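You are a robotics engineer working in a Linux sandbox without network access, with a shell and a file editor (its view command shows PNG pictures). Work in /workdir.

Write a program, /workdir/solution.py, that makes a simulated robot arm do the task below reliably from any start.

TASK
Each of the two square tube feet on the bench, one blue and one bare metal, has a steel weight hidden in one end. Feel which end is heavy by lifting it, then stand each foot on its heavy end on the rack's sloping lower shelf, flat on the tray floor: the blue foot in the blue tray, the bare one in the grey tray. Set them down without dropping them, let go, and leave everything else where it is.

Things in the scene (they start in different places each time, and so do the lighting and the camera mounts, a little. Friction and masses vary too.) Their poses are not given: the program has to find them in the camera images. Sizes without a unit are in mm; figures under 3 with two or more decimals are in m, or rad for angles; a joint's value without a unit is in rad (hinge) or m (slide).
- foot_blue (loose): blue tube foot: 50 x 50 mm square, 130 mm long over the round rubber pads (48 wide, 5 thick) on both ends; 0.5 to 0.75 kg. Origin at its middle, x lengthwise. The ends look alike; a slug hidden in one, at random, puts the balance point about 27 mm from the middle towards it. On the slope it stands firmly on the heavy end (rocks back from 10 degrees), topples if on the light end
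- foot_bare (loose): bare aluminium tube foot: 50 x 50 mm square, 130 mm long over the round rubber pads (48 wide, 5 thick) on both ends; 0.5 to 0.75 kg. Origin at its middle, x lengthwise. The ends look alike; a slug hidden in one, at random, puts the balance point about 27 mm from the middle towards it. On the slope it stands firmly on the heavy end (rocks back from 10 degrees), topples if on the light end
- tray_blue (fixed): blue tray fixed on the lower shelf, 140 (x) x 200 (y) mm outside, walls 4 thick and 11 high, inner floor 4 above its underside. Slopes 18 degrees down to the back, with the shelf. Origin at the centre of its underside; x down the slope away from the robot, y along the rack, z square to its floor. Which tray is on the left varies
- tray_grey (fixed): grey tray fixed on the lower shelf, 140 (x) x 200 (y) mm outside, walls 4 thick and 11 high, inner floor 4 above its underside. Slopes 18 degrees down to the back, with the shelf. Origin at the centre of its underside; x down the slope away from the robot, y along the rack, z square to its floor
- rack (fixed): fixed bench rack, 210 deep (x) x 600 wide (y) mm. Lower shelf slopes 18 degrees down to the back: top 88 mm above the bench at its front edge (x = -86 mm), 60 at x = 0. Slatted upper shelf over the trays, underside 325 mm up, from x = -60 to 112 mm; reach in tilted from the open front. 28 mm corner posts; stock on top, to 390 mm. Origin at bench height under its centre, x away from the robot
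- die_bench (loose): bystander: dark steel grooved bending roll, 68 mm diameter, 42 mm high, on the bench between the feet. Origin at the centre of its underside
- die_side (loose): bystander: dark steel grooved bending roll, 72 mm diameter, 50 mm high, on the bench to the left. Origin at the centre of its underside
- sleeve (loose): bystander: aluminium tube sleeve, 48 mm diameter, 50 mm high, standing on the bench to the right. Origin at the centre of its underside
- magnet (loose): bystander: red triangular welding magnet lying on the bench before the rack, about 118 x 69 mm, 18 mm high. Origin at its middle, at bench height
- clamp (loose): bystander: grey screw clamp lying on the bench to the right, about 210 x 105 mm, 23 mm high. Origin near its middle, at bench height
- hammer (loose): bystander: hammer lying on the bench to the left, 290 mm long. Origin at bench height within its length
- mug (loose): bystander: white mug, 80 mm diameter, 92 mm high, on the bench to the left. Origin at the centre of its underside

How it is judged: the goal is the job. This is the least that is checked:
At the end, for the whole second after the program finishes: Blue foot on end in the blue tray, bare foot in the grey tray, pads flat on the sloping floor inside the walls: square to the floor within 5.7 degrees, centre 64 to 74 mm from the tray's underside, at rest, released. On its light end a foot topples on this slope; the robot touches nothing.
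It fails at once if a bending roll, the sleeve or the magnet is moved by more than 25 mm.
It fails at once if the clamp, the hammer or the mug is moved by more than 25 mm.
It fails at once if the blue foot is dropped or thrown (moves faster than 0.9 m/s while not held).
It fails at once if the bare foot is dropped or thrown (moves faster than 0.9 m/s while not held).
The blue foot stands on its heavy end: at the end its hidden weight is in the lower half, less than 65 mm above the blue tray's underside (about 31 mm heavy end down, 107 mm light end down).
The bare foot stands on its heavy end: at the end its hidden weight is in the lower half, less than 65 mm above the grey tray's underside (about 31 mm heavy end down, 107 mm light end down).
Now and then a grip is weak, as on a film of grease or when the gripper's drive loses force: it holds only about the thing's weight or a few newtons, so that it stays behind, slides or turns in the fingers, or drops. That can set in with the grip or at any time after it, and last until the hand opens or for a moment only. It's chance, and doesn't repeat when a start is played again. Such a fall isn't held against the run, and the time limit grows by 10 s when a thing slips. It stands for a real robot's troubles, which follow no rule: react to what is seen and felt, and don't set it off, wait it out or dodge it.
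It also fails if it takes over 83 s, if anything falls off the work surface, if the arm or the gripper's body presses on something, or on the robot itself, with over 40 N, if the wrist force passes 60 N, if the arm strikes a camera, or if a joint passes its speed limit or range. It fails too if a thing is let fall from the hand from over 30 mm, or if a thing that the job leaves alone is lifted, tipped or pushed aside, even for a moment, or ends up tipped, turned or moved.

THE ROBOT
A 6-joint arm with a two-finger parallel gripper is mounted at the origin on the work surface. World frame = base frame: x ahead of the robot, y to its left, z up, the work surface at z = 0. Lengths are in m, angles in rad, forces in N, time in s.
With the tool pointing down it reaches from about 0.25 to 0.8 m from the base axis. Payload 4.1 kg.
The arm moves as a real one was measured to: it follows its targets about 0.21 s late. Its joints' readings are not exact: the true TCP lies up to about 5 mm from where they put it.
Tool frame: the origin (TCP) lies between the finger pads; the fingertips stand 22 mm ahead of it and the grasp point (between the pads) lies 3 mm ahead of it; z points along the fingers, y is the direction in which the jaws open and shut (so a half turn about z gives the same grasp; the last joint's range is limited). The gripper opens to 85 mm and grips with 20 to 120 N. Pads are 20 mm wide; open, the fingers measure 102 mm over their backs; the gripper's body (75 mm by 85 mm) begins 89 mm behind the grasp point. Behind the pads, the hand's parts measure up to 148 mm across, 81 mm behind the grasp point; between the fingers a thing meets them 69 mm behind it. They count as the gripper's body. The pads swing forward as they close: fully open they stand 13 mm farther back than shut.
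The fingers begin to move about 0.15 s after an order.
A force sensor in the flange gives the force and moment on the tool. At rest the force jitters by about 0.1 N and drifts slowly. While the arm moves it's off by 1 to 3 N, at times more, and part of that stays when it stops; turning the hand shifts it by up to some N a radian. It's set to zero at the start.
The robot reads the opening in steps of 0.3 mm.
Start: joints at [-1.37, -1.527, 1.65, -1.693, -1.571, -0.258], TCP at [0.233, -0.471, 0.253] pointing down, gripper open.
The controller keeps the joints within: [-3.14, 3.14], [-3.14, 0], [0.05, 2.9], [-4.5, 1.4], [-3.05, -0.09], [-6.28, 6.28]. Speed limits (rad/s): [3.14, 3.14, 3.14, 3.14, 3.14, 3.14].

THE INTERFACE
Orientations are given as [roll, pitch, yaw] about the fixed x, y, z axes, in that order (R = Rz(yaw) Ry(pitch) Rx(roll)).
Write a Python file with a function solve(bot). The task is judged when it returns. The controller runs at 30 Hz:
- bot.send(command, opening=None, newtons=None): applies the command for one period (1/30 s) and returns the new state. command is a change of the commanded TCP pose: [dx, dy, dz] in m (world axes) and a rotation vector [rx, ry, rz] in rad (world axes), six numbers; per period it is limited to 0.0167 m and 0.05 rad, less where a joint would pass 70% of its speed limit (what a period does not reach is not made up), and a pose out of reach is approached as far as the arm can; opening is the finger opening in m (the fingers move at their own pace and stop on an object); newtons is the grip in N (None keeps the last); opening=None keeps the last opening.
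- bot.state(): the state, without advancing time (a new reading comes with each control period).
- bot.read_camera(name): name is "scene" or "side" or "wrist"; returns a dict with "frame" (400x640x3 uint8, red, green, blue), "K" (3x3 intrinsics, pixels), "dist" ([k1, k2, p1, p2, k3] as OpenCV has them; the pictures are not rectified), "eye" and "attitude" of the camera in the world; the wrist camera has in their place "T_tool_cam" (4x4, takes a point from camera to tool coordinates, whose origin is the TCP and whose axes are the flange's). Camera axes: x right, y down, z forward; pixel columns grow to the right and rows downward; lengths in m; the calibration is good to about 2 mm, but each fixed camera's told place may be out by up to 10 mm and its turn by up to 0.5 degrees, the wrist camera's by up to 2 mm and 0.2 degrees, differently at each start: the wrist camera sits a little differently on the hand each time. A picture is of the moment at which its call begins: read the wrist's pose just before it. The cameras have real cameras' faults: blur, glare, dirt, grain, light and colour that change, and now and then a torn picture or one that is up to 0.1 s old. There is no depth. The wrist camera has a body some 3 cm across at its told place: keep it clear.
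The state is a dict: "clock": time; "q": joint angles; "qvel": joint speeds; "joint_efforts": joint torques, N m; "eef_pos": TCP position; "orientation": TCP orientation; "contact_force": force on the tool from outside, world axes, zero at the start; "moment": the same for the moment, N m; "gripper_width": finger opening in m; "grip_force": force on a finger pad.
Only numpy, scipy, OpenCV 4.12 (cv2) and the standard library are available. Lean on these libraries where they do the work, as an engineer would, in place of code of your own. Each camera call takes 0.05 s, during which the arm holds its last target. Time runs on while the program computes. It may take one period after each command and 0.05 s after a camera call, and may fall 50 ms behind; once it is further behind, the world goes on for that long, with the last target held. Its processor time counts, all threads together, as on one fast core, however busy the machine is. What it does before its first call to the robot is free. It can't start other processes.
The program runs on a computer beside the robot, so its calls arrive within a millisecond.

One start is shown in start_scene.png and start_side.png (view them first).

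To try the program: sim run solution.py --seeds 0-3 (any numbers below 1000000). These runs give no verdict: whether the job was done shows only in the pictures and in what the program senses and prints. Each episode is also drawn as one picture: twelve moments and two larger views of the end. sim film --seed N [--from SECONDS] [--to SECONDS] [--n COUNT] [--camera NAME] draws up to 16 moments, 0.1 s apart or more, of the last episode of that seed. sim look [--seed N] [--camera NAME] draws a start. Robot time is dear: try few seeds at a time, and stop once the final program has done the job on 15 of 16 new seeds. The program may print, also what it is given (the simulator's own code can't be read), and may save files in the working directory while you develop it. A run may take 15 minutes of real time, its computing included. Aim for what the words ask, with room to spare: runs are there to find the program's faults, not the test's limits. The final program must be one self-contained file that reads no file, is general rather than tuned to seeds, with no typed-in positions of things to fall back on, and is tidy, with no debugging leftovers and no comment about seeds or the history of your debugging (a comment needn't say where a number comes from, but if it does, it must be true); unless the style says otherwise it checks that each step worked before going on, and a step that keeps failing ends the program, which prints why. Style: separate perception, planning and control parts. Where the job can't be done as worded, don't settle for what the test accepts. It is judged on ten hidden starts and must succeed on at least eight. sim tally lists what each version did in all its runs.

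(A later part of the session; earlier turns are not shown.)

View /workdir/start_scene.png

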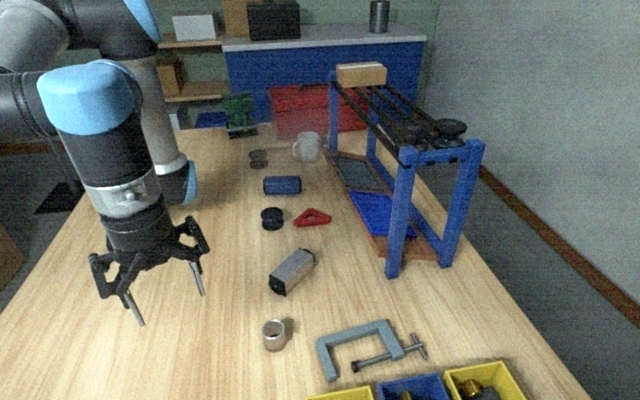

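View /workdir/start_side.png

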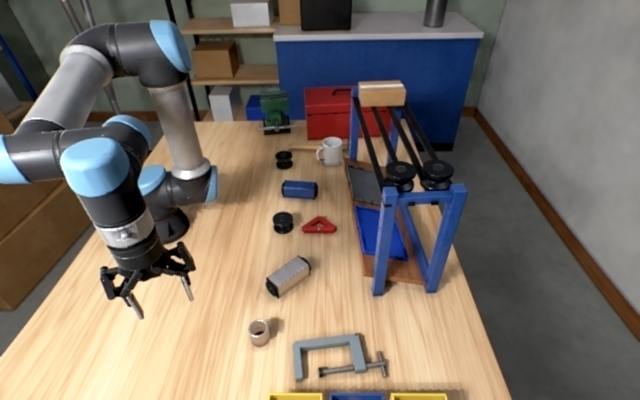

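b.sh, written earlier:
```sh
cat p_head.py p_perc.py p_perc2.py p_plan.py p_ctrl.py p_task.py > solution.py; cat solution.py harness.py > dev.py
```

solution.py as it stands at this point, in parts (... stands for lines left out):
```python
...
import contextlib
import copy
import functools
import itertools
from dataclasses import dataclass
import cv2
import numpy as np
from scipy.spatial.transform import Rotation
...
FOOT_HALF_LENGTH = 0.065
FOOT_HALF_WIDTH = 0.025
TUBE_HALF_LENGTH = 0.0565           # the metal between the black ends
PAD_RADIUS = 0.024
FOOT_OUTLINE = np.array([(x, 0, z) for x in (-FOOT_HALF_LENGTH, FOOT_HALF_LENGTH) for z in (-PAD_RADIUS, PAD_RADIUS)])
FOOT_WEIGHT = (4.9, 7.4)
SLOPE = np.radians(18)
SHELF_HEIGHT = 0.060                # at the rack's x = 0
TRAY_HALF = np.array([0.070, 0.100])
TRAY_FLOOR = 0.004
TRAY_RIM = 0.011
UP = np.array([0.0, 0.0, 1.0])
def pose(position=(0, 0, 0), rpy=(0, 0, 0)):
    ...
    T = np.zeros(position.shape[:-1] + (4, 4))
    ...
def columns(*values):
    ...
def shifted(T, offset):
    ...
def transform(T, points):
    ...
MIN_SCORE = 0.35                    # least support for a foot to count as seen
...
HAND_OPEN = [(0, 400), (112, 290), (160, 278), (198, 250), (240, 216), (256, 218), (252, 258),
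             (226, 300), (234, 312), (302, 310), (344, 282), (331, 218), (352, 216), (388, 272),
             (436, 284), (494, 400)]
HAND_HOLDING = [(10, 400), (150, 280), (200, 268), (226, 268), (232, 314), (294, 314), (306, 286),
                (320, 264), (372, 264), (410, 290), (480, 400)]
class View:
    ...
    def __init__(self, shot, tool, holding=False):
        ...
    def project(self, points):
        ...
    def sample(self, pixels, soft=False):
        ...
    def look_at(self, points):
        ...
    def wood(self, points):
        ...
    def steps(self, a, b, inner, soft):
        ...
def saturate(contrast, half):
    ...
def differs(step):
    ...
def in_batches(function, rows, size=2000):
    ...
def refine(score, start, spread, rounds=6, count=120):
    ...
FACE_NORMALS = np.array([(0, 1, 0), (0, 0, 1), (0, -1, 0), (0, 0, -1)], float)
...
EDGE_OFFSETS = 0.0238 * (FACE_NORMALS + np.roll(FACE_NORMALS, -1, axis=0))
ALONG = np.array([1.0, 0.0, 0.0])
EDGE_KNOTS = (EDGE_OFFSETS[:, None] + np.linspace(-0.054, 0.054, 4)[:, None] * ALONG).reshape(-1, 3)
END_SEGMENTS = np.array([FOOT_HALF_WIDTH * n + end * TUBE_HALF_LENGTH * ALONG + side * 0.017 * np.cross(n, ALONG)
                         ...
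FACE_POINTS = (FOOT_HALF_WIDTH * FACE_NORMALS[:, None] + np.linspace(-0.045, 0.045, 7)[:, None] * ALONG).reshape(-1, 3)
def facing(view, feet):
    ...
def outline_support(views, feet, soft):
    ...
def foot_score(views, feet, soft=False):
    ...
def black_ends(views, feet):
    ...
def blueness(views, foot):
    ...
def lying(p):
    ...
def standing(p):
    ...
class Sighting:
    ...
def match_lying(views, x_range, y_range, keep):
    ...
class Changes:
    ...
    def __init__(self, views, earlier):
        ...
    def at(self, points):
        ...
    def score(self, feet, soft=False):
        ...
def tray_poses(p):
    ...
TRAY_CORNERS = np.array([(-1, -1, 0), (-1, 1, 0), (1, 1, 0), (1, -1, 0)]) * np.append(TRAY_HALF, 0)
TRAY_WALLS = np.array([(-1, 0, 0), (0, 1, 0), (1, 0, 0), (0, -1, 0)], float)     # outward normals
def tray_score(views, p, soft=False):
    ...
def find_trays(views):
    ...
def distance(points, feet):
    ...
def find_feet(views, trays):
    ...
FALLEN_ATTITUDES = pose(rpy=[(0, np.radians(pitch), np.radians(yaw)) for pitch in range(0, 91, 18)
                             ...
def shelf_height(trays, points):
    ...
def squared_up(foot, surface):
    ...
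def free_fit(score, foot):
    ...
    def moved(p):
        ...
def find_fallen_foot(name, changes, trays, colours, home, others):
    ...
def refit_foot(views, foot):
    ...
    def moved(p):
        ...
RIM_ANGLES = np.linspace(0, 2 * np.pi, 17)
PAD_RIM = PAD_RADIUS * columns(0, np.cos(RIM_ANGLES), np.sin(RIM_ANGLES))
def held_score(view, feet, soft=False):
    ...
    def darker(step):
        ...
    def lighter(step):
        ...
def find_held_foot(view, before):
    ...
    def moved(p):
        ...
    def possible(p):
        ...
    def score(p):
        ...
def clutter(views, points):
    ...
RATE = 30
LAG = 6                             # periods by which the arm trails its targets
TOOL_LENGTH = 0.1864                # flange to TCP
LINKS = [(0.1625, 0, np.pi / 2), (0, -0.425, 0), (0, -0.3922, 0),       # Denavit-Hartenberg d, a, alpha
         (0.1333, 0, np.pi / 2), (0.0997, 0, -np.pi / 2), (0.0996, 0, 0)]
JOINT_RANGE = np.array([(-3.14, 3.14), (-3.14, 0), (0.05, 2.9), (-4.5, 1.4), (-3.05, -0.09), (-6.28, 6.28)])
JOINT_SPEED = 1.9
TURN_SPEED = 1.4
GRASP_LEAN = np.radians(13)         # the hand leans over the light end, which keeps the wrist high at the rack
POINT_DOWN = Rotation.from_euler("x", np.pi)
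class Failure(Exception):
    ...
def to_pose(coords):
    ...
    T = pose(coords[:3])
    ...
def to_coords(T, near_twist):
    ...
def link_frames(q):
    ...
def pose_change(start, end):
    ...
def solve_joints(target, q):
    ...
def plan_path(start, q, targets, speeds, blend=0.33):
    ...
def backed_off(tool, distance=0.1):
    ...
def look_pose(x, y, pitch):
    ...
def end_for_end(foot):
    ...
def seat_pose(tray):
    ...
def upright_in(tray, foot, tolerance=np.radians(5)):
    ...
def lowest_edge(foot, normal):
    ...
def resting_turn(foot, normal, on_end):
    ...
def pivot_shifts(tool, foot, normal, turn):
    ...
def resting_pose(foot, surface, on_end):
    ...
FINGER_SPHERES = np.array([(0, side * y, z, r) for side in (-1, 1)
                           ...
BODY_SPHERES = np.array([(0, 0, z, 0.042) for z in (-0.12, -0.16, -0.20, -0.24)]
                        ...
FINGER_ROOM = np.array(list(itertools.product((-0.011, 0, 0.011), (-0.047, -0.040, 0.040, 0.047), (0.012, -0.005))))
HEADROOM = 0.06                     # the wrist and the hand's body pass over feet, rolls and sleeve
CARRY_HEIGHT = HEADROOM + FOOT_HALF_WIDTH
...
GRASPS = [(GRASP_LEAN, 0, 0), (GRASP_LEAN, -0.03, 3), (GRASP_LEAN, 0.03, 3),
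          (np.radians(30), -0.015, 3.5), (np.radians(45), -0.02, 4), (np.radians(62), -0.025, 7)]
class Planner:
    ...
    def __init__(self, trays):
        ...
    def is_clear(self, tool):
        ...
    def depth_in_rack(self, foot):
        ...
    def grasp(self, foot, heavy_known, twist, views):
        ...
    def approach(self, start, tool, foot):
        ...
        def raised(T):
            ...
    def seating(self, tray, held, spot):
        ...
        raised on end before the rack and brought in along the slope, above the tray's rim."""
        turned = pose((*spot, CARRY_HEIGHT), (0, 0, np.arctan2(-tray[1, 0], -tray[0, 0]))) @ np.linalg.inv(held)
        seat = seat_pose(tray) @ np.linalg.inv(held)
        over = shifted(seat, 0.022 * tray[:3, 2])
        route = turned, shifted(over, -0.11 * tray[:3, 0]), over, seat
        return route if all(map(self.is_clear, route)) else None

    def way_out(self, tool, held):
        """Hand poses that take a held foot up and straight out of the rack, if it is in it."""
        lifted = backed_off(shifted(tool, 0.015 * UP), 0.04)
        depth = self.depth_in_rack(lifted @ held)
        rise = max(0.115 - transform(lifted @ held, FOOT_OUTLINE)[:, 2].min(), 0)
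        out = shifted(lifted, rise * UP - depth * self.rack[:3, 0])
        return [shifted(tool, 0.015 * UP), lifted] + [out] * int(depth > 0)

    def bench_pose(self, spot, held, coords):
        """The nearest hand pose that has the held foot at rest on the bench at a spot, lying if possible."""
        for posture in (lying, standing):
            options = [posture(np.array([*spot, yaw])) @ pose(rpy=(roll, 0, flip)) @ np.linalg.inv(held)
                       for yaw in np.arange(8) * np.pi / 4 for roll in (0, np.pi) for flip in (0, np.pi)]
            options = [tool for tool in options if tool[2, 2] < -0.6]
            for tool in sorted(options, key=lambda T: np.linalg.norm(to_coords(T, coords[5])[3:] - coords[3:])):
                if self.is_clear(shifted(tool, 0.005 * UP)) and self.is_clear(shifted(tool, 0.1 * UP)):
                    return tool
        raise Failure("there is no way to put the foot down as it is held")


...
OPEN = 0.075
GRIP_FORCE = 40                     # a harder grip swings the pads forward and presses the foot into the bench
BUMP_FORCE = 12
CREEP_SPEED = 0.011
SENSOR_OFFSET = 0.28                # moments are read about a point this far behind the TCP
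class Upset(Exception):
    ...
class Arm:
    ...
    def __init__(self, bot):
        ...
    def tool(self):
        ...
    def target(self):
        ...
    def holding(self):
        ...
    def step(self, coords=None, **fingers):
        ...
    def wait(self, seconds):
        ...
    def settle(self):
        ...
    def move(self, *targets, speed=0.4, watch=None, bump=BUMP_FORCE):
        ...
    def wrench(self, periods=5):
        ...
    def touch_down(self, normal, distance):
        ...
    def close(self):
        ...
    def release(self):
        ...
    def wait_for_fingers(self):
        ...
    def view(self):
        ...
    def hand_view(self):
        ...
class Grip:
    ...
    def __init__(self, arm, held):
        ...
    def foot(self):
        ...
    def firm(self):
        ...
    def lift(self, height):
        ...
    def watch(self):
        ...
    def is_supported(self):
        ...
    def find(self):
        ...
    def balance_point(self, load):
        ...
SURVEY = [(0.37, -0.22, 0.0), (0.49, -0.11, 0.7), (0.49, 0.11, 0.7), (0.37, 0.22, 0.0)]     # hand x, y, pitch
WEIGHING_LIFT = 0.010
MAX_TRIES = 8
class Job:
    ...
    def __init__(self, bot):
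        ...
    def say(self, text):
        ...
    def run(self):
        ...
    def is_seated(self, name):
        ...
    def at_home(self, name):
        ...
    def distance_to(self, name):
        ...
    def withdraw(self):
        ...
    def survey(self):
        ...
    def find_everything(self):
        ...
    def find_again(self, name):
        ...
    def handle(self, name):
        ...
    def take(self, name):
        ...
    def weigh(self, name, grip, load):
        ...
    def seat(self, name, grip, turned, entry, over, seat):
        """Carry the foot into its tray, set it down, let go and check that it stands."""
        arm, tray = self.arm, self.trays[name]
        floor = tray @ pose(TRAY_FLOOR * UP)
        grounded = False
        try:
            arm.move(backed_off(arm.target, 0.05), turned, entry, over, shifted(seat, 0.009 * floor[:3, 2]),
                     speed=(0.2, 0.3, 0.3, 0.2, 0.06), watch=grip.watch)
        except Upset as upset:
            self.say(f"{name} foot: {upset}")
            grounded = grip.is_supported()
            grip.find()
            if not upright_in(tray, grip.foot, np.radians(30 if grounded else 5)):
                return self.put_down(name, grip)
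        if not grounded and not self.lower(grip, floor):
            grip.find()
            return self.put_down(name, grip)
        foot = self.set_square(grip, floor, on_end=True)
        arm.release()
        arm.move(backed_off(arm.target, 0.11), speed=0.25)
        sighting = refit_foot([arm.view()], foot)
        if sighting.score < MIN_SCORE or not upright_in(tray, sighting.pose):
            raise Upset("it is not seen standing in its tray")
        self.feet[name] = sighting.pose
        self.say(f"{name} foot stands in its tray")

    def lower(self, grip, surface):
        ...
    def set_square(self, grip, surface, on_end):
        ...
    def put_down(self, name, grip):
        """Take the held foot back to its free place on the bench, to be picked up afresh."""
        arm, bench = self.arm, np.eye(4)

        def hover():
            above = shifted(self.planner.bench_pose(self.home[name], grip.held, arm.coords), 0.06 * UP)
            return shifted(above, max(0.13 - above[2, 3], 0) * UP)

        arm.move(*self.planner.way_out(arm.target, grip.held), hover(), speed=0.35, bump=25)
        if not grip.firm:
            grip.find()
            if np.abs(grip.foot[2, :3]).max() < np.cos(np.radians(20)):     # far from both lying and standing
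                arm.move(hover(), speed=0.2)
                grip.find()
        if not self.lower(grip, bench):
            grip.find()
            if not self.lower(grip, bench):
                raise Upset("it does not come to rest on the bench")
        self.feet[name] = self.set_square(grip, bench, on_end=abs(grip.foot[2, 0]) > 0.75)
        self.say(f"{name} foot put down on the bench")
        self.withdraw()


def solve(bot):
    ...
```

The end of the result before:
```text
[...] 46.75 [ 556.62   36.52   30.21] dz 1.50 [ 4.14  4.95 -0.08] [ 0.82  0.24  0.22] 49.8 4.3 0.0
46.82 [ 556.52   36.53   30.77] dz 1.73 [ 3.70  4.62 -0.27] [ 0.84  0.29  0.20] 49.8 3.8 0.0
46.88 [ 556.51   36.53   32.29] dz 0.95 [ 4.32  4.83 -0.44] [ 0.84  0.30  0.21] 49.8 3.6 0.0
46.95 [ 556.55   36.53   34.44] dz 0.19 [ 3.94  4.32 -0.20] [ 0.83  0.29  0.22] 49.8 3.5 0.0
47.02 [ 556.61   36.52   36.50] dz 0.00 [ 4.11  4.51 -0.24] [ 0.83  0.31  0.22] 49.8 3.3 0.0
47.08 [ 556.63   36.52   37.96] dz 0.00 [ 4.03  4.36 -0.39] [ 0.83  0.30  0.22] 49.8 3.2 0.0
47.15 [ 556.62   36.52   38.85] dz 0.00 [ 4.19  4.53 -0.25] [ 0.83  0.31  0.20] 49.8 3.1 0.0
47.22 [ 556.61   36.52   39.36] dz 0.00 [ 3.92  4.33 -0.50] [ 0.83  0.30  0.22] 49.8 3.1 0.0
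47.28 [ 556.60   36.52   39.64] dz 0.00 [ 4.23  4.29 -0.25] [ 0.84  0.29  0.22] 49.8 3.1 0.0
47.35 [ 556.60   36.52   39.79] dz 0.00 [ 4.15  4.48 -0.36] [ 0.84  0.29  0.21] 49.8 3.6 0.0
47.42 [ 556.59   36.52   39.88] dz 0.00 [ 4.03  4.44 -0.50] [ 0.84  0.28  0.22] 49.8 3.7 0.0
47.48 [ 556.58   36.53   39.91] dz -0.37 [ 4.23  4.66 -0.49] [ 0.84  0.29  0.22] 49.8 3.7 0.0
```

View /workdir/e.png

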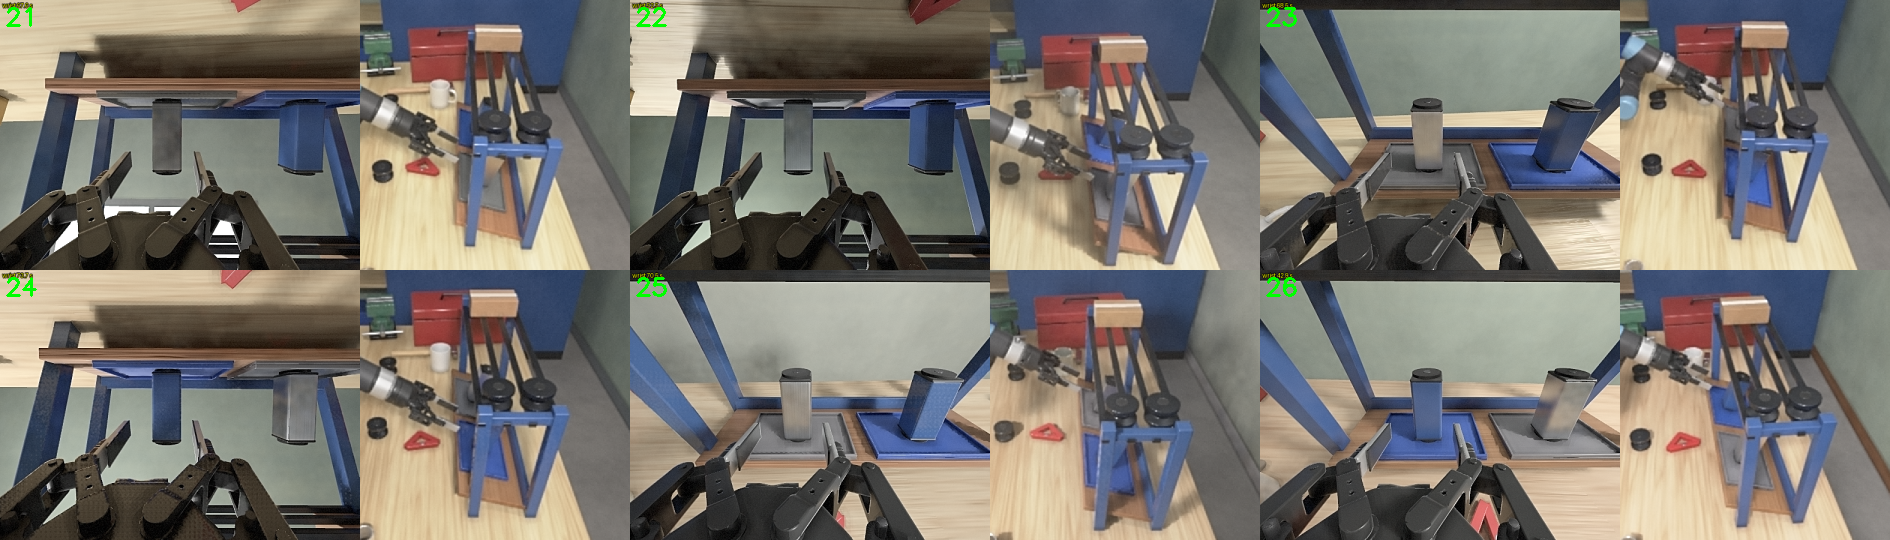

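```bash
cd /workdir; python3 - <<'E'
s=open('p_plan.py').read()
a=s.index("    def way_out(");b=s.index("    def bench_pose(")
s=s[:a]+'''    def way_out(self, tool, held):
        """Hand poses that raise a held foot, and draw it straight out if it is in or under the rack."""
        back = -self.rack[:3, 0]
        overhang = self.depth_in_rack(tool @ held) - 0.025
        if overhang > 0 and transform(tool @ held, FOOT_OUTLINE)[:, 2].max() < 0.07:
            first = shifted(tool, 0.007 * UP + overhang * back)
        else:
            first = shifted(tool, 0.015 * UP)
        raised = backed_off(first, 0.035)
        depth = self.depth_in_rack(raised @ held)
        rise = max(0.115 - transform(raised @ held, FOOT_OUTLINE)[:, 2].min(), 0)
        return first, raised, shifted(raised, rise * UP + depth * back) if depth > 0 else raised

'''+s[b:]
open('p_plan.py','w').write(s)
s=open('p_task.py').read()
s=s.replace('''            arm.move(backed_off(arm.target, 0.05), turned, entry, over, shifted(seat, 0.009 * floor[:3, 2]),
                     speed=(0.2, 0.3, 0.3, 0.2, 0.06), watch=grip.watch)''','''            arm.move(*self.planner.way_out(arm.target, grip.held), turned, entry, over, shifted(seat, 0.009 * floor[:3, 2]),
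                     speed=(0.15, 0.2, 0.2, 0.3, 0.3, 0.2, 0.06), watch=grip.watch)''')
s=s.replace("hover(), speed=0.35, bump=25)","hover(), speed=(0.15, 0.2, 0.25, 0.35), bump=25)")
open('p_task.py','w').write(s)
E
sh b.sh; cat solution.py; awk 'length>120{print FILENAME": "FNR" "length}' solution.py
```

```text
"""Stand two weighted tube feet on their heavy ends in the trays of a sloping shelf.

Parts: PERCEPTION fits models of the feet and trays to wrist-camera pictures, PLANNING
turns poses into grasps and timed paths, CONTROL drives the arm and reads its senses,
and TASK sequences and checks the steps.  Poses are 4x4 matrices; units are m, rad, N, s.
"""
import contextlib
import copy
import functools
import itertools
from dataclasses import dataclass

import cv2
import numpy as np
from scipy.spatial.transform import Rotation

cv2.setNumThreads(1)

FOOT_HALF_LENGTH = 0.065
FOOT_HALF_WIDTH = 0.025
TUBE_HALF_LENGTH = 0.0565           # the metal between the black ends
PAD_RADIUS = 0.024
FOOT_OUTLINE = np.array([(x, 0, z) for x in (-FOOT_HALF_LENGTH, FOOT_HALF_LENGTH) for z in (-PAD_RADIUS, PAD_RADIUS)])
FOOT_WEIGHT = (4.9, 7.4)
SLOPE = np.radians(18)
SHELF_HEIGHT = 0.060                # at the rack's x = 0
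TRAY_HALF = np.array([0.070, 0.100])
TRAY_FLOOR = 0.004
TRAY_RIM = 0.011
UP = np.array([0.0, 0.0, 1.0])


def pose(position=(0, 0, 0), rpy=(0, 0, 0)):
    """Pose, or a stack of poses, from positions and fixed-axis roll, pitch and yaw."""
    position, rpy = np.broadcast_arrays(np.asarray(position, float), np.asarray(rpy, float))
    T = np.zeros(position.shape[:-1] + (4, 4))
    T[..., :3, :3] = Rotation.from_euler("xyz", np.array(rpy)).as_matrix()
    T[..., :3, 3] = position
    T[..., 3, 3] = 1
    return T


def columns(*values):
    """Stack numbers and equally long arrays side by side."""
    return np.stack(np.broadcast_arrays(*values), axis=-1)


def shifted(T, offset):
    return pose(offset) @ T


def transform(T, points):
    return np.asarray(points) @ np.swapaxes(T[..., :3, :3], -1, -2) + T[..., None, :3, 3]


# ---------------------------------------------------------------- PERCEPTION

MIN_SCORE = 0.35                    # least support for a foot to count as seen

# Where the hand hides the scene from the wrist camera (pixels).
HAND_OPEN = [(0, 400), (112, 290), (160, 278), (198, 250), (240, 216), (256, 218), (252, 258),
             (226, 300), (234, 312), (302, 310), (344, 282), (331, 218), (352, 216), (388, 272),
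             (436, 284), (494, 400)]
HAND_HOLDING = [(10, 400), (150, 280), (200, 268), (226, 268), (232, 314), (294, 314), (306, 286),
                (320, 264), (372, 264), (410, 290), (480, 400)]


class View:
    """A wrist picture as log brightness and log colour ratios, with the pose it was taken from."""

    def __init__(self, shot, tool, holding=False):
        camera = tool @ shot["T_tool_cam"]
        self.eye = camera[:3, 3]
        self.projection = shot["K"] @ np.linalg.inv(camera)[:3]
        frame = cv2.GaussianBlur(shot["frame"].astype(np.float32), (0, 0), 0.7)
        red, green, blue = cv2.split(np.log(frame + 8))
        seen = np.ones(red.shape, np.float32)
        cv2.fillPoly(seen, [np.array(HAND_HOLDING if holding else HAND_OPEN)], 0)
        self.sharp = cv2.merge([(red + green + blue) / 3, red - blue, red - green, seen])
        self.soft = cv2.GaussianBlur(self.sharp, (0, 0), 1.5)
        sparse = self.soft[::8, ::8]
        self.wood_redness = np.percentile(sparse[sparse[..., 3] > 0.99, 1], 70)

    def project(self, points):
        h = points @ self.projection[:, :3].T + self.projection[:, 3]
        return (h[..., :2] / np.maximum(h[..., 2:], 1e-3)).astype(np.float32)

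    def sample(self, pixels, soft=False):
        """Brightness, red/blue, red/green and visibility at N x ... pixels."""
        flat = np.ascontiguousarray(pixels.reshape(len(pixels), -1, 2), np.float32)
        values = cv2.remap(self.soft if soft else self.sharp, flat, None, cv2.INTER_LINEAR)
        return values.reshape(pixels.shape[:-1] + (4,))

    def look_at(self, points):
        """Smoothed samples of the picture where it shows a list of points."""
        pixels = np.resize(self.project(points), (len(points) // 256 + 1, 256, 2))      # cv2.remap limits the rows
        return self.sample(pixels, soft=True).reshape(-1, 4)[:len(points)]

    def wood(self, points):
        """Which points are seen against bare wood, which is redder than the things on it, and which are seen."""
        values = self.look_at(points)
        seen = values[:, 3] > 0.99
        return seen & (values[:, 1] > self.wood_redness - 0.18), seen

    def steps(self, a, b, inner, soft):
        """Mean step (inside less outside) across the pixel segments a-b, and the share seen.

        `inner` gives for each segment a pixel on its inner side."""
        reach, count = (3.0, 3) if soft else (1.4, 6)
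        along = b - a
        normal = along[..., ::-1] * np.float32([1, -1])
        normal *= reach / (np.linalg.norm(normal, axis=-1, keepdims=True) + 1e-6)
        normal *= np.sign(((inner - a) * normal).sum(-1, keepdims=True))
        step, seen = 0, 0
        for share in (np.arange(count, dtype=np.float32) + 0.5) / count:
            point = a + share * along
            inside, outside = self.sample(point + normal, soft), self.sample(point - normal, soft)
            valid = np.minimum(inside[..., 3], outside[..., 3]) > 0.99
            step = step + (inside - outside)[..., :3] * valid[..., None]
            seen = seen + valid
        return step / np.maximum(seen, 1)[..., None], seen / count


def saturate(contrast, half):
    contrast = np.maximum(contrast, 0)
    return contrast / (contrast + half)


def differs(step):
    return saturate(np.linalg.norm(step * np.float32([0.7, 1, 1]), axis=-1), 0.2)


def in_batches(function, rows, size=2000):
    return np.concatenate([function(rows[i:i + size]) for i in range(0, len(rows), size)] + [[]])


def refine(score, start, spread, rounds=6, count=120):
    """Climb a batch score function from `start` by the cross-entropy method."""
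    rng = np.random.default_rng(0)
    best, mean, cov = np.array(start, float), np.array(start, float), np.diag(np.square(spread))
    floor = 0.004 * cov
    for _ in range(rounds):
        trials = np.vstack([best, rng.multivariate_normal(mean, cov, count)])
        scores = score(trials)
        elite = trials[np.argsort(-scores)[:count // 8]]
        best, mean, cov = elite[0], elite.mean(0), 1.5 * np.cov(elite.T) + floor
    return best, float(scores.max())


FACE_NORMALS = np.array([(0, 1, 0), (0, 0, 1), (0, -1, 0), (0, 0, -1)], float)
# Long edge k of the tube joins faces k and k + 1; the edges are rounded.
EDGE_OFFSETS = 0.0238 * (FACE_NORMALS + np.roll(FACE_NORMALS, -1, axis=0))
ALONG = np.array([1.0, 0.0, 0.0])
EDGE_KNOTS = (EDGE_OFFSETS[:, None] + np.linspace(-0.054, 0.054, 4)[:, None] * ALONG).reshape(-1, 3)
END_SEGMENTS = np.array([FOOT_HALF_WIDTH * n + end * TUBE_HALF_LENGTH * ALONG + side * 0.017 * np.cross(n, ALONG)
                         for end in (-1, 1) for n in FACE_NORMALS for side in (-1, 1)])
FACE_POINTS = (FOOT_HALF_WIDTH * FACE_NORMALS[:, None] + np.linspace(-0.045, 0.045, 7)[:, None] * ALONG).reshape(-1, 3)


def facing(view, feet):
    """How squarely each side face of each foot pose looks at the camera (0 if away)."""
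    eye = np.einsum("nji,nj->ni", feet[:, :3, :3], view.eye - feet[:, :3, 3])
    return np.maximum(eye @ FACE_NORMALS.T - FOOT_HALF_WIDTH, 0) / np.linalg.norm(eye, axis=1, keepdims=True)


def outline_support(views, feet, soft):
    """Support, 0 to 1, for the two long outlines of each foot pose; an outline that no view shows counts as weak."""
    support, weight = np.full((len(feet), 2), 0.01), np.full((len(feet), 2), 0.08)
    for view in views:
        knots = view.project(transform(feet, EDGE_KNOTS)).reshape(-1, 4, 4, 2)
        step, seen = view.steps(knots[:, :, :-1], knots[:, :, 1:], view.project(feet[:, :3, 3])[:, None, None], soft)
        shown = facing(view, feet) > 0
        next_shown = np.roll(shown, -1, axis=1)
        for k, outline in enumerate((shown & ~next_shown, next_shown & ~shown)):
            w = seen * outline[..., None] / 3
            support[:, k] += (differs(step) * w).sum((1, 2))
            weight[:, k] += w.sum((1, 2))
    return support / weight


def foot_score(views, feet, soft=False):
    """Support, 0 to 1, for each foot pose: two black ends, even faces and two long outlines."""
    support, weight = np.full((len(feet), 3), 0.01), np.full((len(feet), 3), 0.08)
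    for view in views:
        faces = np.square(facing(view, feet))
        ends = view.project(transform(feet, END_SEGMENTS)).reshape(-1, 2, 4, 2, 2)
        points = view.project(transform(feet, FACE_POINTS)).reshape(-1, 4, 7, 2)
        step, seen = view.steps(ends[..., 0, :], ends[..., 1, :], points[:, None, :, 3], soft)
        w = seen * faces[:, None]
        support[:, :2] += (saturate(step[..., 0], 0.3) * w).sum(2)
        weight[:, :2] += w.sum(2)

        values = view.sample(points, soft=True)
        valid = values[..., 3] > 0.99
        change = np.linalg.norm(np.diff(values[..., :3], axis=2), axis=-1)
        w = (valid[..., 1:] & valid[..., :-1]) * faces[..., None] / 6
        support[:, 2] += ((1 - saturate(change, 0.15)) * w).sum((1, 2))
        weight[:, 2] += w.sum((1, 2))
    parts = np.hstack([support / weight, outline_support(views, feet, soft)])
    return np.exp(np.log(parts + 0.01).mean(1))


def black_ends(views, feet):
    """How dark and colourless, 0 to 1, the end faces look where the views show them."""
    support, weight = 0.06, 0.1
    for view, end in itertools.product(views, (-1, 1)):
        ray = view.eye - feet[:, :3, 3] - end * FOOT_HALF_LENGTH * feet[:, :3, 0]
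        shown = np.maximum(end * (ray * feet[:, :3, 0]).sum(1) / np.linalg.norm(ray, axis=1), 0)
        values = view.sample(view.project(transform(feet, 0.016 * FACE_NORMALS + end * FOOT_HALF_LENGTH * ALONG)))
        black = saturate(np.log(180) - values[..., 0], 0.4) * (1 - saturate(np.abs(values[..., 1]) - 0.15, 0.3))
        w = (values[..., 3] > 0.99) * np.square(shown)[:, None] / 4
        support, weight = support + (black * w).sum(1), weight + w.sum(1)
    return support / weight


def blueness(views, foot):
    """How blue the foot's faces are: about 0 for bare metal and about 1 for blue paint."""
    colours, weights = [], []
    for view in views:
        values = view.look_at(transform(foot, FACE_POINTS))
        colours.append(-values[:, 1])
        unglared = np.where(values[:, 0] < np.log(200), 1, 0.02)
        weights.append((values[:, 3] > 0.99) * np.repeat(facing(view, foot[None])[0], 7) ** 2 * unglared)
    return float(np.average(np.concatenate(colours), weights=np.concatenate(weights) + 1e-9))


def lying(p):
    """Poses of a foot lying on the plane z = 0, from rows of x, y, yaw."""
    return pose(columns(p[..., 0], p[..., 1], FOOT_HALF_WIDTH), columns(0, 0, p[..., 2]))


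def standing(p):
    """Poses of a foot standing on the plane z = 0, its own x pointing down, from rows of x, y, yaw."""
    return pose(columns(p[..., 0], p[..., 1], FOOT_HALF_LENGTH), columns(0, np.pi / 2, p[..., 2]))


@dataclass
class Sighting:
    pose: np.ndarray
    score: float


def match_lying(views, x_range, y_range, keep):
    """The best matches for a foot lying flat on the bench."""
    spots = np.array(list(itertools.product(np.arange(*x_range, 0.008), np.arange(*y_range, 0.008), [FOOT_HALF_WIDTH])))
    wood, seen = np.sum([view.wood(spots) for view in views], axis=0)
    grid = np.array([(x, y, yaw) for x, y, _ in spots[(seen > 0) & (2 * wood <= seen)] for yaw in np.arange(18) * np.pi / 18])
    scores = in_batches(lambda p: foot_score(views, lying(p), soft=True), grid)
    found = []
    while len(found) < keep and scores.any():
        start = grid[scores.argmax()]
        scores[np.linalg.norm(grid[:, :2] - start[:2], axis=1) < 0.025] = 0
        p, score = refine(lambda p: foot_score(views, lying(p)), start, (0.004, 0.004, 0.07), 5, 80)
        found.append(Sighting(lying(p), score))
    return found


class Changes:
    """How a round of pictures differs from an earlier round taken from the same places."""

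    def __init__(self, views, earlier):
        self.views = views
        self.differences = [copy.copy(view) for view in views]
        for difference, then in zip(self.differences, earlier):
            exposure = np.median((difference.soft - then.soft)[:220:4, ::4, :3], axis=(0, 1))
            difference.sharp = difference.sharp - (then.sharp + np.append(exposure, 0).astype(np.float32)) * np.float32([1, 1, 1, 0])
            difference.soft = cv2.GaussianBlur(difference.sharp, (0, 0), 1.5)

    def at(self, points):
        """How much the pictures changed, 0 to 1, where they show the points."""
        change, weight = 0, 1e-3
        for difference in self.differences:
            values = difference.look_at(points)
            seen = values[:, 3] > 0.99
            change = change + seen * saturate(np.linalg.norm(values[:, :3], axis=1) - 0.05, 0.12)
            weight = weight + seen
        return change / weight

    def score(self, feet, soft=False):
        """Support for a foot whose body and outlines were not there before."""
        body = self.at(transform(feet, EDGE_KNOTS * (1, 0.7, 0.7)).reshape(-1, 3)).reshape(len(feet), -1).mean(1)
        outlines = outline_support(self.differences, feet, soft).min(1)
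        return foot_score(self.views, feet, soft) * np.sqrt(outlines * black_ends(self.views, feet)) * body / 0.4


def tray_poses(p):
    """Left and right tray poses from rows of x, y, yaw, half spacing and height."""
    middle = pose(columns(p[..., 0], p[..., 1], p[..., 4]), columns(0, SLOPE, p[..., 2]))
    return [middle @ pose(columns(0, side * p[..., 3], 0)) for side in (1, -1)]


TRAY_CORNERS = np.array([(-1, -1, 0), (-1, 1, 0), (1, 1, 0), (1, -1, 0)]) * np.append(TRAY_HALF, 0)
TRAY_WALLS = np.array([(-1, 0, 0), (0, 1, 0), (1, 0, 0), (0, -1, 0)], float)     # outward normals


def tray_score(views, p, soft=False):
    """Support for a pair of trays: all round them the shelf is redder than they are."""
    shares = np.linspace(0.04, 0.96, 4)[:, None]
    outline = TRAY_CORNERS[:, None] * (1 - shares) + np.roll(TRAY_CORNERS, -1, axis=0)[:, None] * shares
    support, weight = 0, 0
    for view, trays in itertools.product(views, tray_poses(p)):
        eye = np.einsum("nji,nj->ni", trays[:, :3, :3], view.eye - trays[:, :3, 3])
        wall_hidden = eye @ TRAY_WALLS.T < np.tile(TRAY_HALF, 2)
        points = outline + wall_hidden[..., None, None] * TRAY_RIM * UP
        knots = view.project(transform(trays, points.reshape(len(p), -1, 3))).reshape(-1, 4, 4, 2)
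        step, seen = view.steps(knots[:, :, :-1], knots[:, :, 1:], view.project(trays[:, :3, 3])[:, None, None], soft)
        support = support + (saturate(-step[..., 1] - step[..., 2], 0.6) * seen).sum(2)
        weight = weight + seen.sum(2)
    return (support / (weight + 0.5)) @ np.array([0.3, 0.3, 0.1, 0.3])


def find_trays(views):
    """Poses of the blue and the grey tray by the name of their foot, or None."""
    grid = np.array(list(itertools.product(np.arange(0.6, 0.85, 0.012), np.arange(-0.14, 0.14, 0.012),
< truncated lines 315-833 >
...tance
        last_touch = np.inf
        while self.coords[:3] @ normal > end and self.holding:
            self.step(self.coords - np.r_[normal * CREEP_SPEED / RATE, 0, 0, 0])
            if (self.state["contact_force"] - rest) @ normal > 3.5:
                height = self.state["eef_pos"] @ normal
                self.step(self.coords + np.r_[normal * (height - self.coords[:3] @ normal), 0, 0, 0])
                self.wait(0.15)
                if (self.wrench(3)[:3] - rest) @ normal > 2.5 or last_touch - height < 0.001:
                    return True
                last_touch = height
        return False

    def close(self):
        self.step(opening=0.0)
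        self.wait_for_fingers()

    def release(self):
        """Ease the pads off first, so that their friction damps the foot as it settles."""
        if self.holding:
            for opening in self.state["gripper_width"] + np.linspace(0.001, 0.0045, 9):
                self.step(opening=opening)
        self.step(opening=OPEN)
        self.wait_for_fingers()

    def wait_for_fingers(self):
        self.wait(0.2)
        widths = []
        while len(widths) < 2 * RATE and (len(widths) < 4 or np.ptp(widths[-4:]) > 0.0005):
            self.step()
            widths.append(self.state["gripper_width"])

    def view(self):
        self.state = self.bot.state()
        return View(self.bot.read_camera("wrist"), self.tool)

    def hand_view(self):
        return View(self.bot.read_camera("wrist"), np.eye(4), holding=True)


class Grip:
    """Keeps track of where the foot is in the hand, and of whether it is firmly held."""

    def __init__(self, arm, held):
        self.arm = arm
        self.held = held            # the foot's pose in the tool frame
        self.closed_at = self.aloft_at = len(arm.pad_forces) - 1
        self.upward_forces = []

    @property
    def foot(self):
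        return self.arm.tool @ self.held

    @property
    def firm(self):
        """On a firm grip the pad force is very steady; it jumps as soon as the foot slides."""
        forces = self.arm.pad_forces
        in_range = 0.85 * GRIP_FORCE < min(forces[self.closed_at:]) and max(forces[self.closed_at:]) < 1.12 * GRIP_FORCE
        return self.arm.holding and in_range and np.ptp(forces[self.aloft_at:]) < 1.6

    def lift(self, height):
        self.arm.move(shifted(self.arm.target, height * UP), speed=0.08, bump=np.inf)
        self.aloft_at = len(self.arm.pad_forces) - 1

    def watch(self):
        self.upward_forces.append(self.arm.state["contact_force"][2])
        if not self.firm:
            raise Upset("it slipped in the fingers")

    def is_supported(self):
        """Whether something has taken the foot's weight off the wrist since it was last watched."""
        before = self.upward_forces[-3 * LAG:]
        return bool(before) and self.arm.wrench(3)[2] - np.median(before) > 0.6 * FOOT_WEIGHT[0]

    def find(self):
        """Look where a slipped foot now is in the hand."""
        if self.arm.holding:
            self.held = find_held_foot(self.arm.hand_view(), self.held)
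            self.arm.step()
        if not self.arm.holding:
            raise Upset("it fell from the hand")

    def balance_point(self, load):
        """Distance along the foot's x from its middle to its centre of mass, from the load on the wrist."""
        tool, foot = self.arm.tool, self.foot
        weight = np.clip(-load[2], *FOOT_WEIGHT)
        sensor = tool[:3, 3] - SENSOR_OFFSET * tool[:3, 2]
        about_middle = load[3:] - np.cross(foot[:3, 3] - sensor, -weight * UP)
        per_metre = np.cross(foot[:3, 0], -weight * UP)
        return about_middle @ per_metre / (per_metre @ per_metre)


# ---------------------------------------------------------------- TASK

SURVEY = [(0.37, -0.22, 0.0), (0.49, -0.11, 0.7), (0.49, 0.11, 0.7), (0.37, 0.22, 0.0)]     # hand x, y, pitch
WEIGHING_LIFT = 0.010
MAX_TRIES = 8


class Job:
    """Grips a foot, weighs it and seats it; whatever goes wrong, the foot is found and gripped afresh."""

    def __init__(self, bot):
        self.arm = Arm(bot)
        self.trays = self.planner = self.first_views = self.views = None
        self.feet = {}              # last known poses; x points to the heavy end once weighed
        self.home = {}              # where each foot first lay, and so where the bench is free for it
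        self.colours = {}
        self.weighed = set()
        self.between_fingers = None

    def say(self, text):
        print(f"[{self.arm.state['clock']:5.1f} s] {text}")

    def run(self):
        self.find_everything()
        tries = dict.fromkeys(self.feet, 0)
        while todo := [name for name in tries if not self.is_seated(name)]:
            name = min(todo, key=self.distance_to)
            tries[name] += 1
            if tries[name] > MAX_TRIES:
                raise Failure(f"the {name} foot is still not in its tray after {MAX_TRIES} tries")
            try:
                if name not in self.feet:
                    self.find_again(name)
                else:
                    self.handle(name)
            except Upset as upset:
                self.say(f"{name} foot: {upset}")
                self.feet.pop(name, None)
                if self.arm.holding:
                    self.arm.touch_down(UP, 0.15)
                self.withdraw()
                self.find_again(name)
        self.say("both feet stand on their heavy ends in their trays")

    def is_seated(self, name):
        return name in self.feet and upright_in(self.trays[name], self.feet[name])

    def at_home(self, name):
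        return np.linalg.norm(self.feet[name][:2, 3] - self.home[name]) < 0.03

    def distance_to(self, name):
        return np.linalg.norm(self.feet[name][:3, 3] - self.arm.tool[:3, 3]) if name in self.feet else np.inf

    def withdraw(self):
        """Open the hand and back it away from whatever it was near."""
        self.between_fingers = None
        if self.arm.state["gripper_width"] < OPEN - 0.003:
            self.arm.release()
        if self.arm.target[2, 3] < 0.18:
            self.arm.move(backed_off(self.arm.target), speed=0.25, bump=np.inf)

    def survey(self):
        """Take a picture from each station, starting at the nearer end of the bench."""
        order = -1 if self.arm.tool[1, 3] > 0 else 1
        views = []
        for station in SURVEY[::order]:
            self.arm.move(look_pose(*station))
            views.append(self.arm.view())
        self.views = views[::order]

    def find_everything(self):
        for _ in range(3):
            self.survey()
            self.trays = find_trays(self.views[1:3])
            self.feet = self.trays and find_feet(self.views, self.trays)
            if self.feet:
                break
        else:
            raise Failure(f"the {'feet' if self.trays else 'trays'} cannot be made out")
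        self.first_views = self.views
        self.planner = Planner(self.trays)
        for name, foot in self.feet.items():
            self.home[name] = foot[:2, 3]
            self.colours[name] = blueness(self.views, foot)
            self.say(f"{name} foot at {np.round(foot[:2, 3], 3)}, its tray at {np.round(self.trays[name][:2, 3], 3)}")

    def find_again(self, name):
        """Look for a lost foot, and check that it has not knocked the other one."""
        self.survey()
        changes = Changes(self.views, self.first_views)
        for other in filter(self.is_seated, list(self.feet)):
            if changes.at(self.feet[other][:3, 3] + np.outer((0.02, 0.04, 0.055), self.trays[other][:3, 2])).mean() < 0.35:
                self.say(f"{other} foot no longer stands in its tray")
                del self.feet[other]
        self.weighed.discard(name)
        foot = find_fallen_foot(name, changes, self.trays, self.colours, self.home[name], self.feet.values())
        if foot is None:
            self.say(f"{name} foot not found")
        else:
            self.feet[name] = foot
            self.say(f"{name} foot found at {np.round(foot[:3, 3], 3)}")

    def handle(self, name):
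        """One grip: weigh the foot and seat it, or put it down ready for a better grip."""
        arm = self.arm
        grip, tare = self.take(name)
        start = arm.target
        lay_at_home = self.at_home(name) and grip.foot[2, 3] < FOOT_HALF_WIDTH + 0.005
        grip.lift(WEIGHING_LIFT)
        load = arm.wrench() - tare
        if not grip.firm or -load[2] < 0.6 * FOOT_WEIGHT[0]:
            self.say(f"{name} foot slipped as it was lifted")
            arm.touch_down(UP, WEIGHING_LIFT)
            arm.release()
            return
        route = self.weigh(name, grip, load) and self.planner.seating(self.trays[name], grip.held, self.home[name])
        if route:
            self.seat(name, grip, *route)
        elif lay_at_home:
            arm.touch_down(UP, WEIGHING_LIFT + 0.004)
            arm.release()
            self.feet[name] = start @ grip.held
            self.between_fingers = name if arm.tool[2, 3] < start[2, 3] + 0.003 else None
        else:
            self.put_down(name, grip)

    def take(self, name):
        """Close the hand on a foot; returns the grip and the wrist's reading without the foot."""
        arm, known = self.arm, self.feet[name]
        tool, foot = self.planner.grasp(known, name in self.weighed, arm.coords[5], [] if self.at_home(name) else self.views)
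        if self.between_fingers != name or np.linalg.norm(pose_change(arm.target, tool)[3:]) > 2.5 * GRASP_LEAN:
            arm.move(*self.planner.approach(arm.target, tool, foot))
            if np.abs(known[2, :3]).max() > 0.9999:         # flat on the bench
                sighting = refit_foot([arm.view()], known)
            else:
                sighting = free_fit(functools.partial(foot_score, [arm.view(), *self.views]), known)
            if sighting.score < MIN_SCORE:
                raise Upset("it is not where it was last seen")
            tool, foot = (sighting.pose @ np.linalg.inv(known) @ T for T in (tool, foot))
            self.feet[name] = sighting.pose
        self.between_fingers = None
        arm.move(tool, speed=0.15)
        tare = arm.wrench()
        arm.close()
        if not arm.holding:
            raise Upset("the fingers did not close on it")
        return Grip(arm, np.linalg.inv(tool) @ foot), tare

    def weigh(self, name, grip, load):
        """Relabel the held foot so that x points to its heavy end; False if that cannot be felt."""
        if abs(grip.foot[2, 0]) > 0.5:
            return False
        balance = grip.balance_point(load)
        self.say(f"{name} foot weighs {-load[2]:.1f} N and balances {1000 * balance:+.0f} mm from its middle")
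        if not 0.008 < abs(balance) < 0.055:
            return False
        if balance < 0:
            grip.held = end_for_end(grip.held)
        self.weighed.add(name)
        return True

    def seat(self, name, grip, turned, entry, over, seat):
        """Carry the foot into its tray, set it down, let go and check that it stands."""
        arm, tray = self.arm, self.trays[name]
        floor = tray @ pose(TRAY_FLOOR * UP)
        grounded = False
        try:
            arm.move(*self.planner.way_out(arm.target, grip.held), turned, entry, over, shifted(seat, 0.009 * floor[:3, 2]),
                     speed=(0.15, 0.2, 0.2, 0.3, 0.3, 0.2, 0.06), watch=grip.watch)
        except Upset as upset:
            self.say(f"{name} foot: {upset}")
            grounded = grip.is_supported()
            grip.find()
            if not upright_in(tray, grip.foot, np.radians(30 if grounded else 5)):
                return self.put_down(name, grip)
        if not grounded and not self.lower(grip, floor):
            grip.find()
            return self.put_down(name, grip)
        foot = self.set_square(grip, floor, on_end=True)
        arm.release()
        arm.move(backed_off(arm.target, 0.11), speed=0.25)
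        sighting = refit_foot([arm.view()], foot)
        if sighting.score < MIN_SCORE or not upright_in(tray, sighting.pose):
            raise Upset("it is not seen standing in its tray")
        self.feet[name] = sighting.pose
        self.say(f"{name} foot stands in its tray")

    def lower(self, grip, surface):
        """Lower the held foot until it is felt to touch a surface; False if it is not."""
        arm, normal = self.arm, surface[:3, 2]
        gap = (lowest_edge(grip.foot, normal) - surface[:3, 3]) @ normal
        if gap > 0.025:
            with contextlib.suppress(Upset):        # an early touch: the arm has backed away, so creep in again
                arm.move(shifted(arm.target, (0.018 - gap) * normal), speed=0.1 if grip.firm else 0.04)
        return arm.touch_down(normal, np.clip(gap, 0, 0.025) + 0.012)

    def set_square(self, grip, surface, on_end):
        """Tip a foot that touches a surface until it rests flat on it; returns its pose."""
        arm, foot, normal = self.arm, grip.foot, surface[:3, 2]
        turn = resting_turn(foot, normal, on_end)
        if turn.magnitude() > np.radians(6):
            self.say(f"tipping the foot by {np.degrees(turn.magnitude()):.0f} degrees to set it square")
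            targets = [shifted(arm.target, shift) for shift in pivot_shifts(arm.tool, foot, normal, turn)]
            with contextlib.suppress(Upset):        # it came flat early
                arm.move(*targets, speed=(0.025, 0.025, 0.018, CREEP_SPEED))
        return resting_pose(foot, surface, on_end)

    def put_down(self, name, grip):
        """Take the held foot back to its free place on the bench, to be picked up afresh."""
        arm, bench = self.arm, np.eye(4)

        def hover():
            above = shifted(self.planner.bench_pose(self.home[name], grip.held, arm.coords), 0.06 * UP)
            return shifted(above, max(0.13 - above[2, 3], 0) * UP)

        arm.move(*self.planner.way_out(arm.target, grip.held), hover(), speed=(0.15, 0.2, 0.25, 0.35), bump=25)
        if not grip.firm:
            grip.find()
            if np.abs(grip.foot[2, :3]).max() < np.cos(np.radians(20)):     # far from both lying and standing
                arm.move(hover(), speed=0.2)
                grip.find()
        if not self.lower(grip, bench):
            grip.find()
            if not self.lower(grip, bench):
                raise Upset("it does not come to rest on the bench")
        self.feet[name] = self.set_square(grip, bench, on_end=abs(grip.foot[2, 0]) > 0.75)
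        self.say(f"{name} foot put down on the bench")
        self.withdraw()


def solve(bot):
    job = Job(bot)
    try:
        job.run()
    except (Failure, Upset, bot.MotionError) as problem:
        job.say(f"stopped: {problem}")
solution.py: 247 126
solution.py: 266 133
solution.py: 328 126
solution.py: 377 122
solution.py: 407 131
solution.py: 454 123
solution.py: 457 123
solution.py: 474 122
solution.py: 521 128
solution.py: 540 124
solution.py: 1016 123
solution.py: 1054 125
solution.py: 1092 124
```

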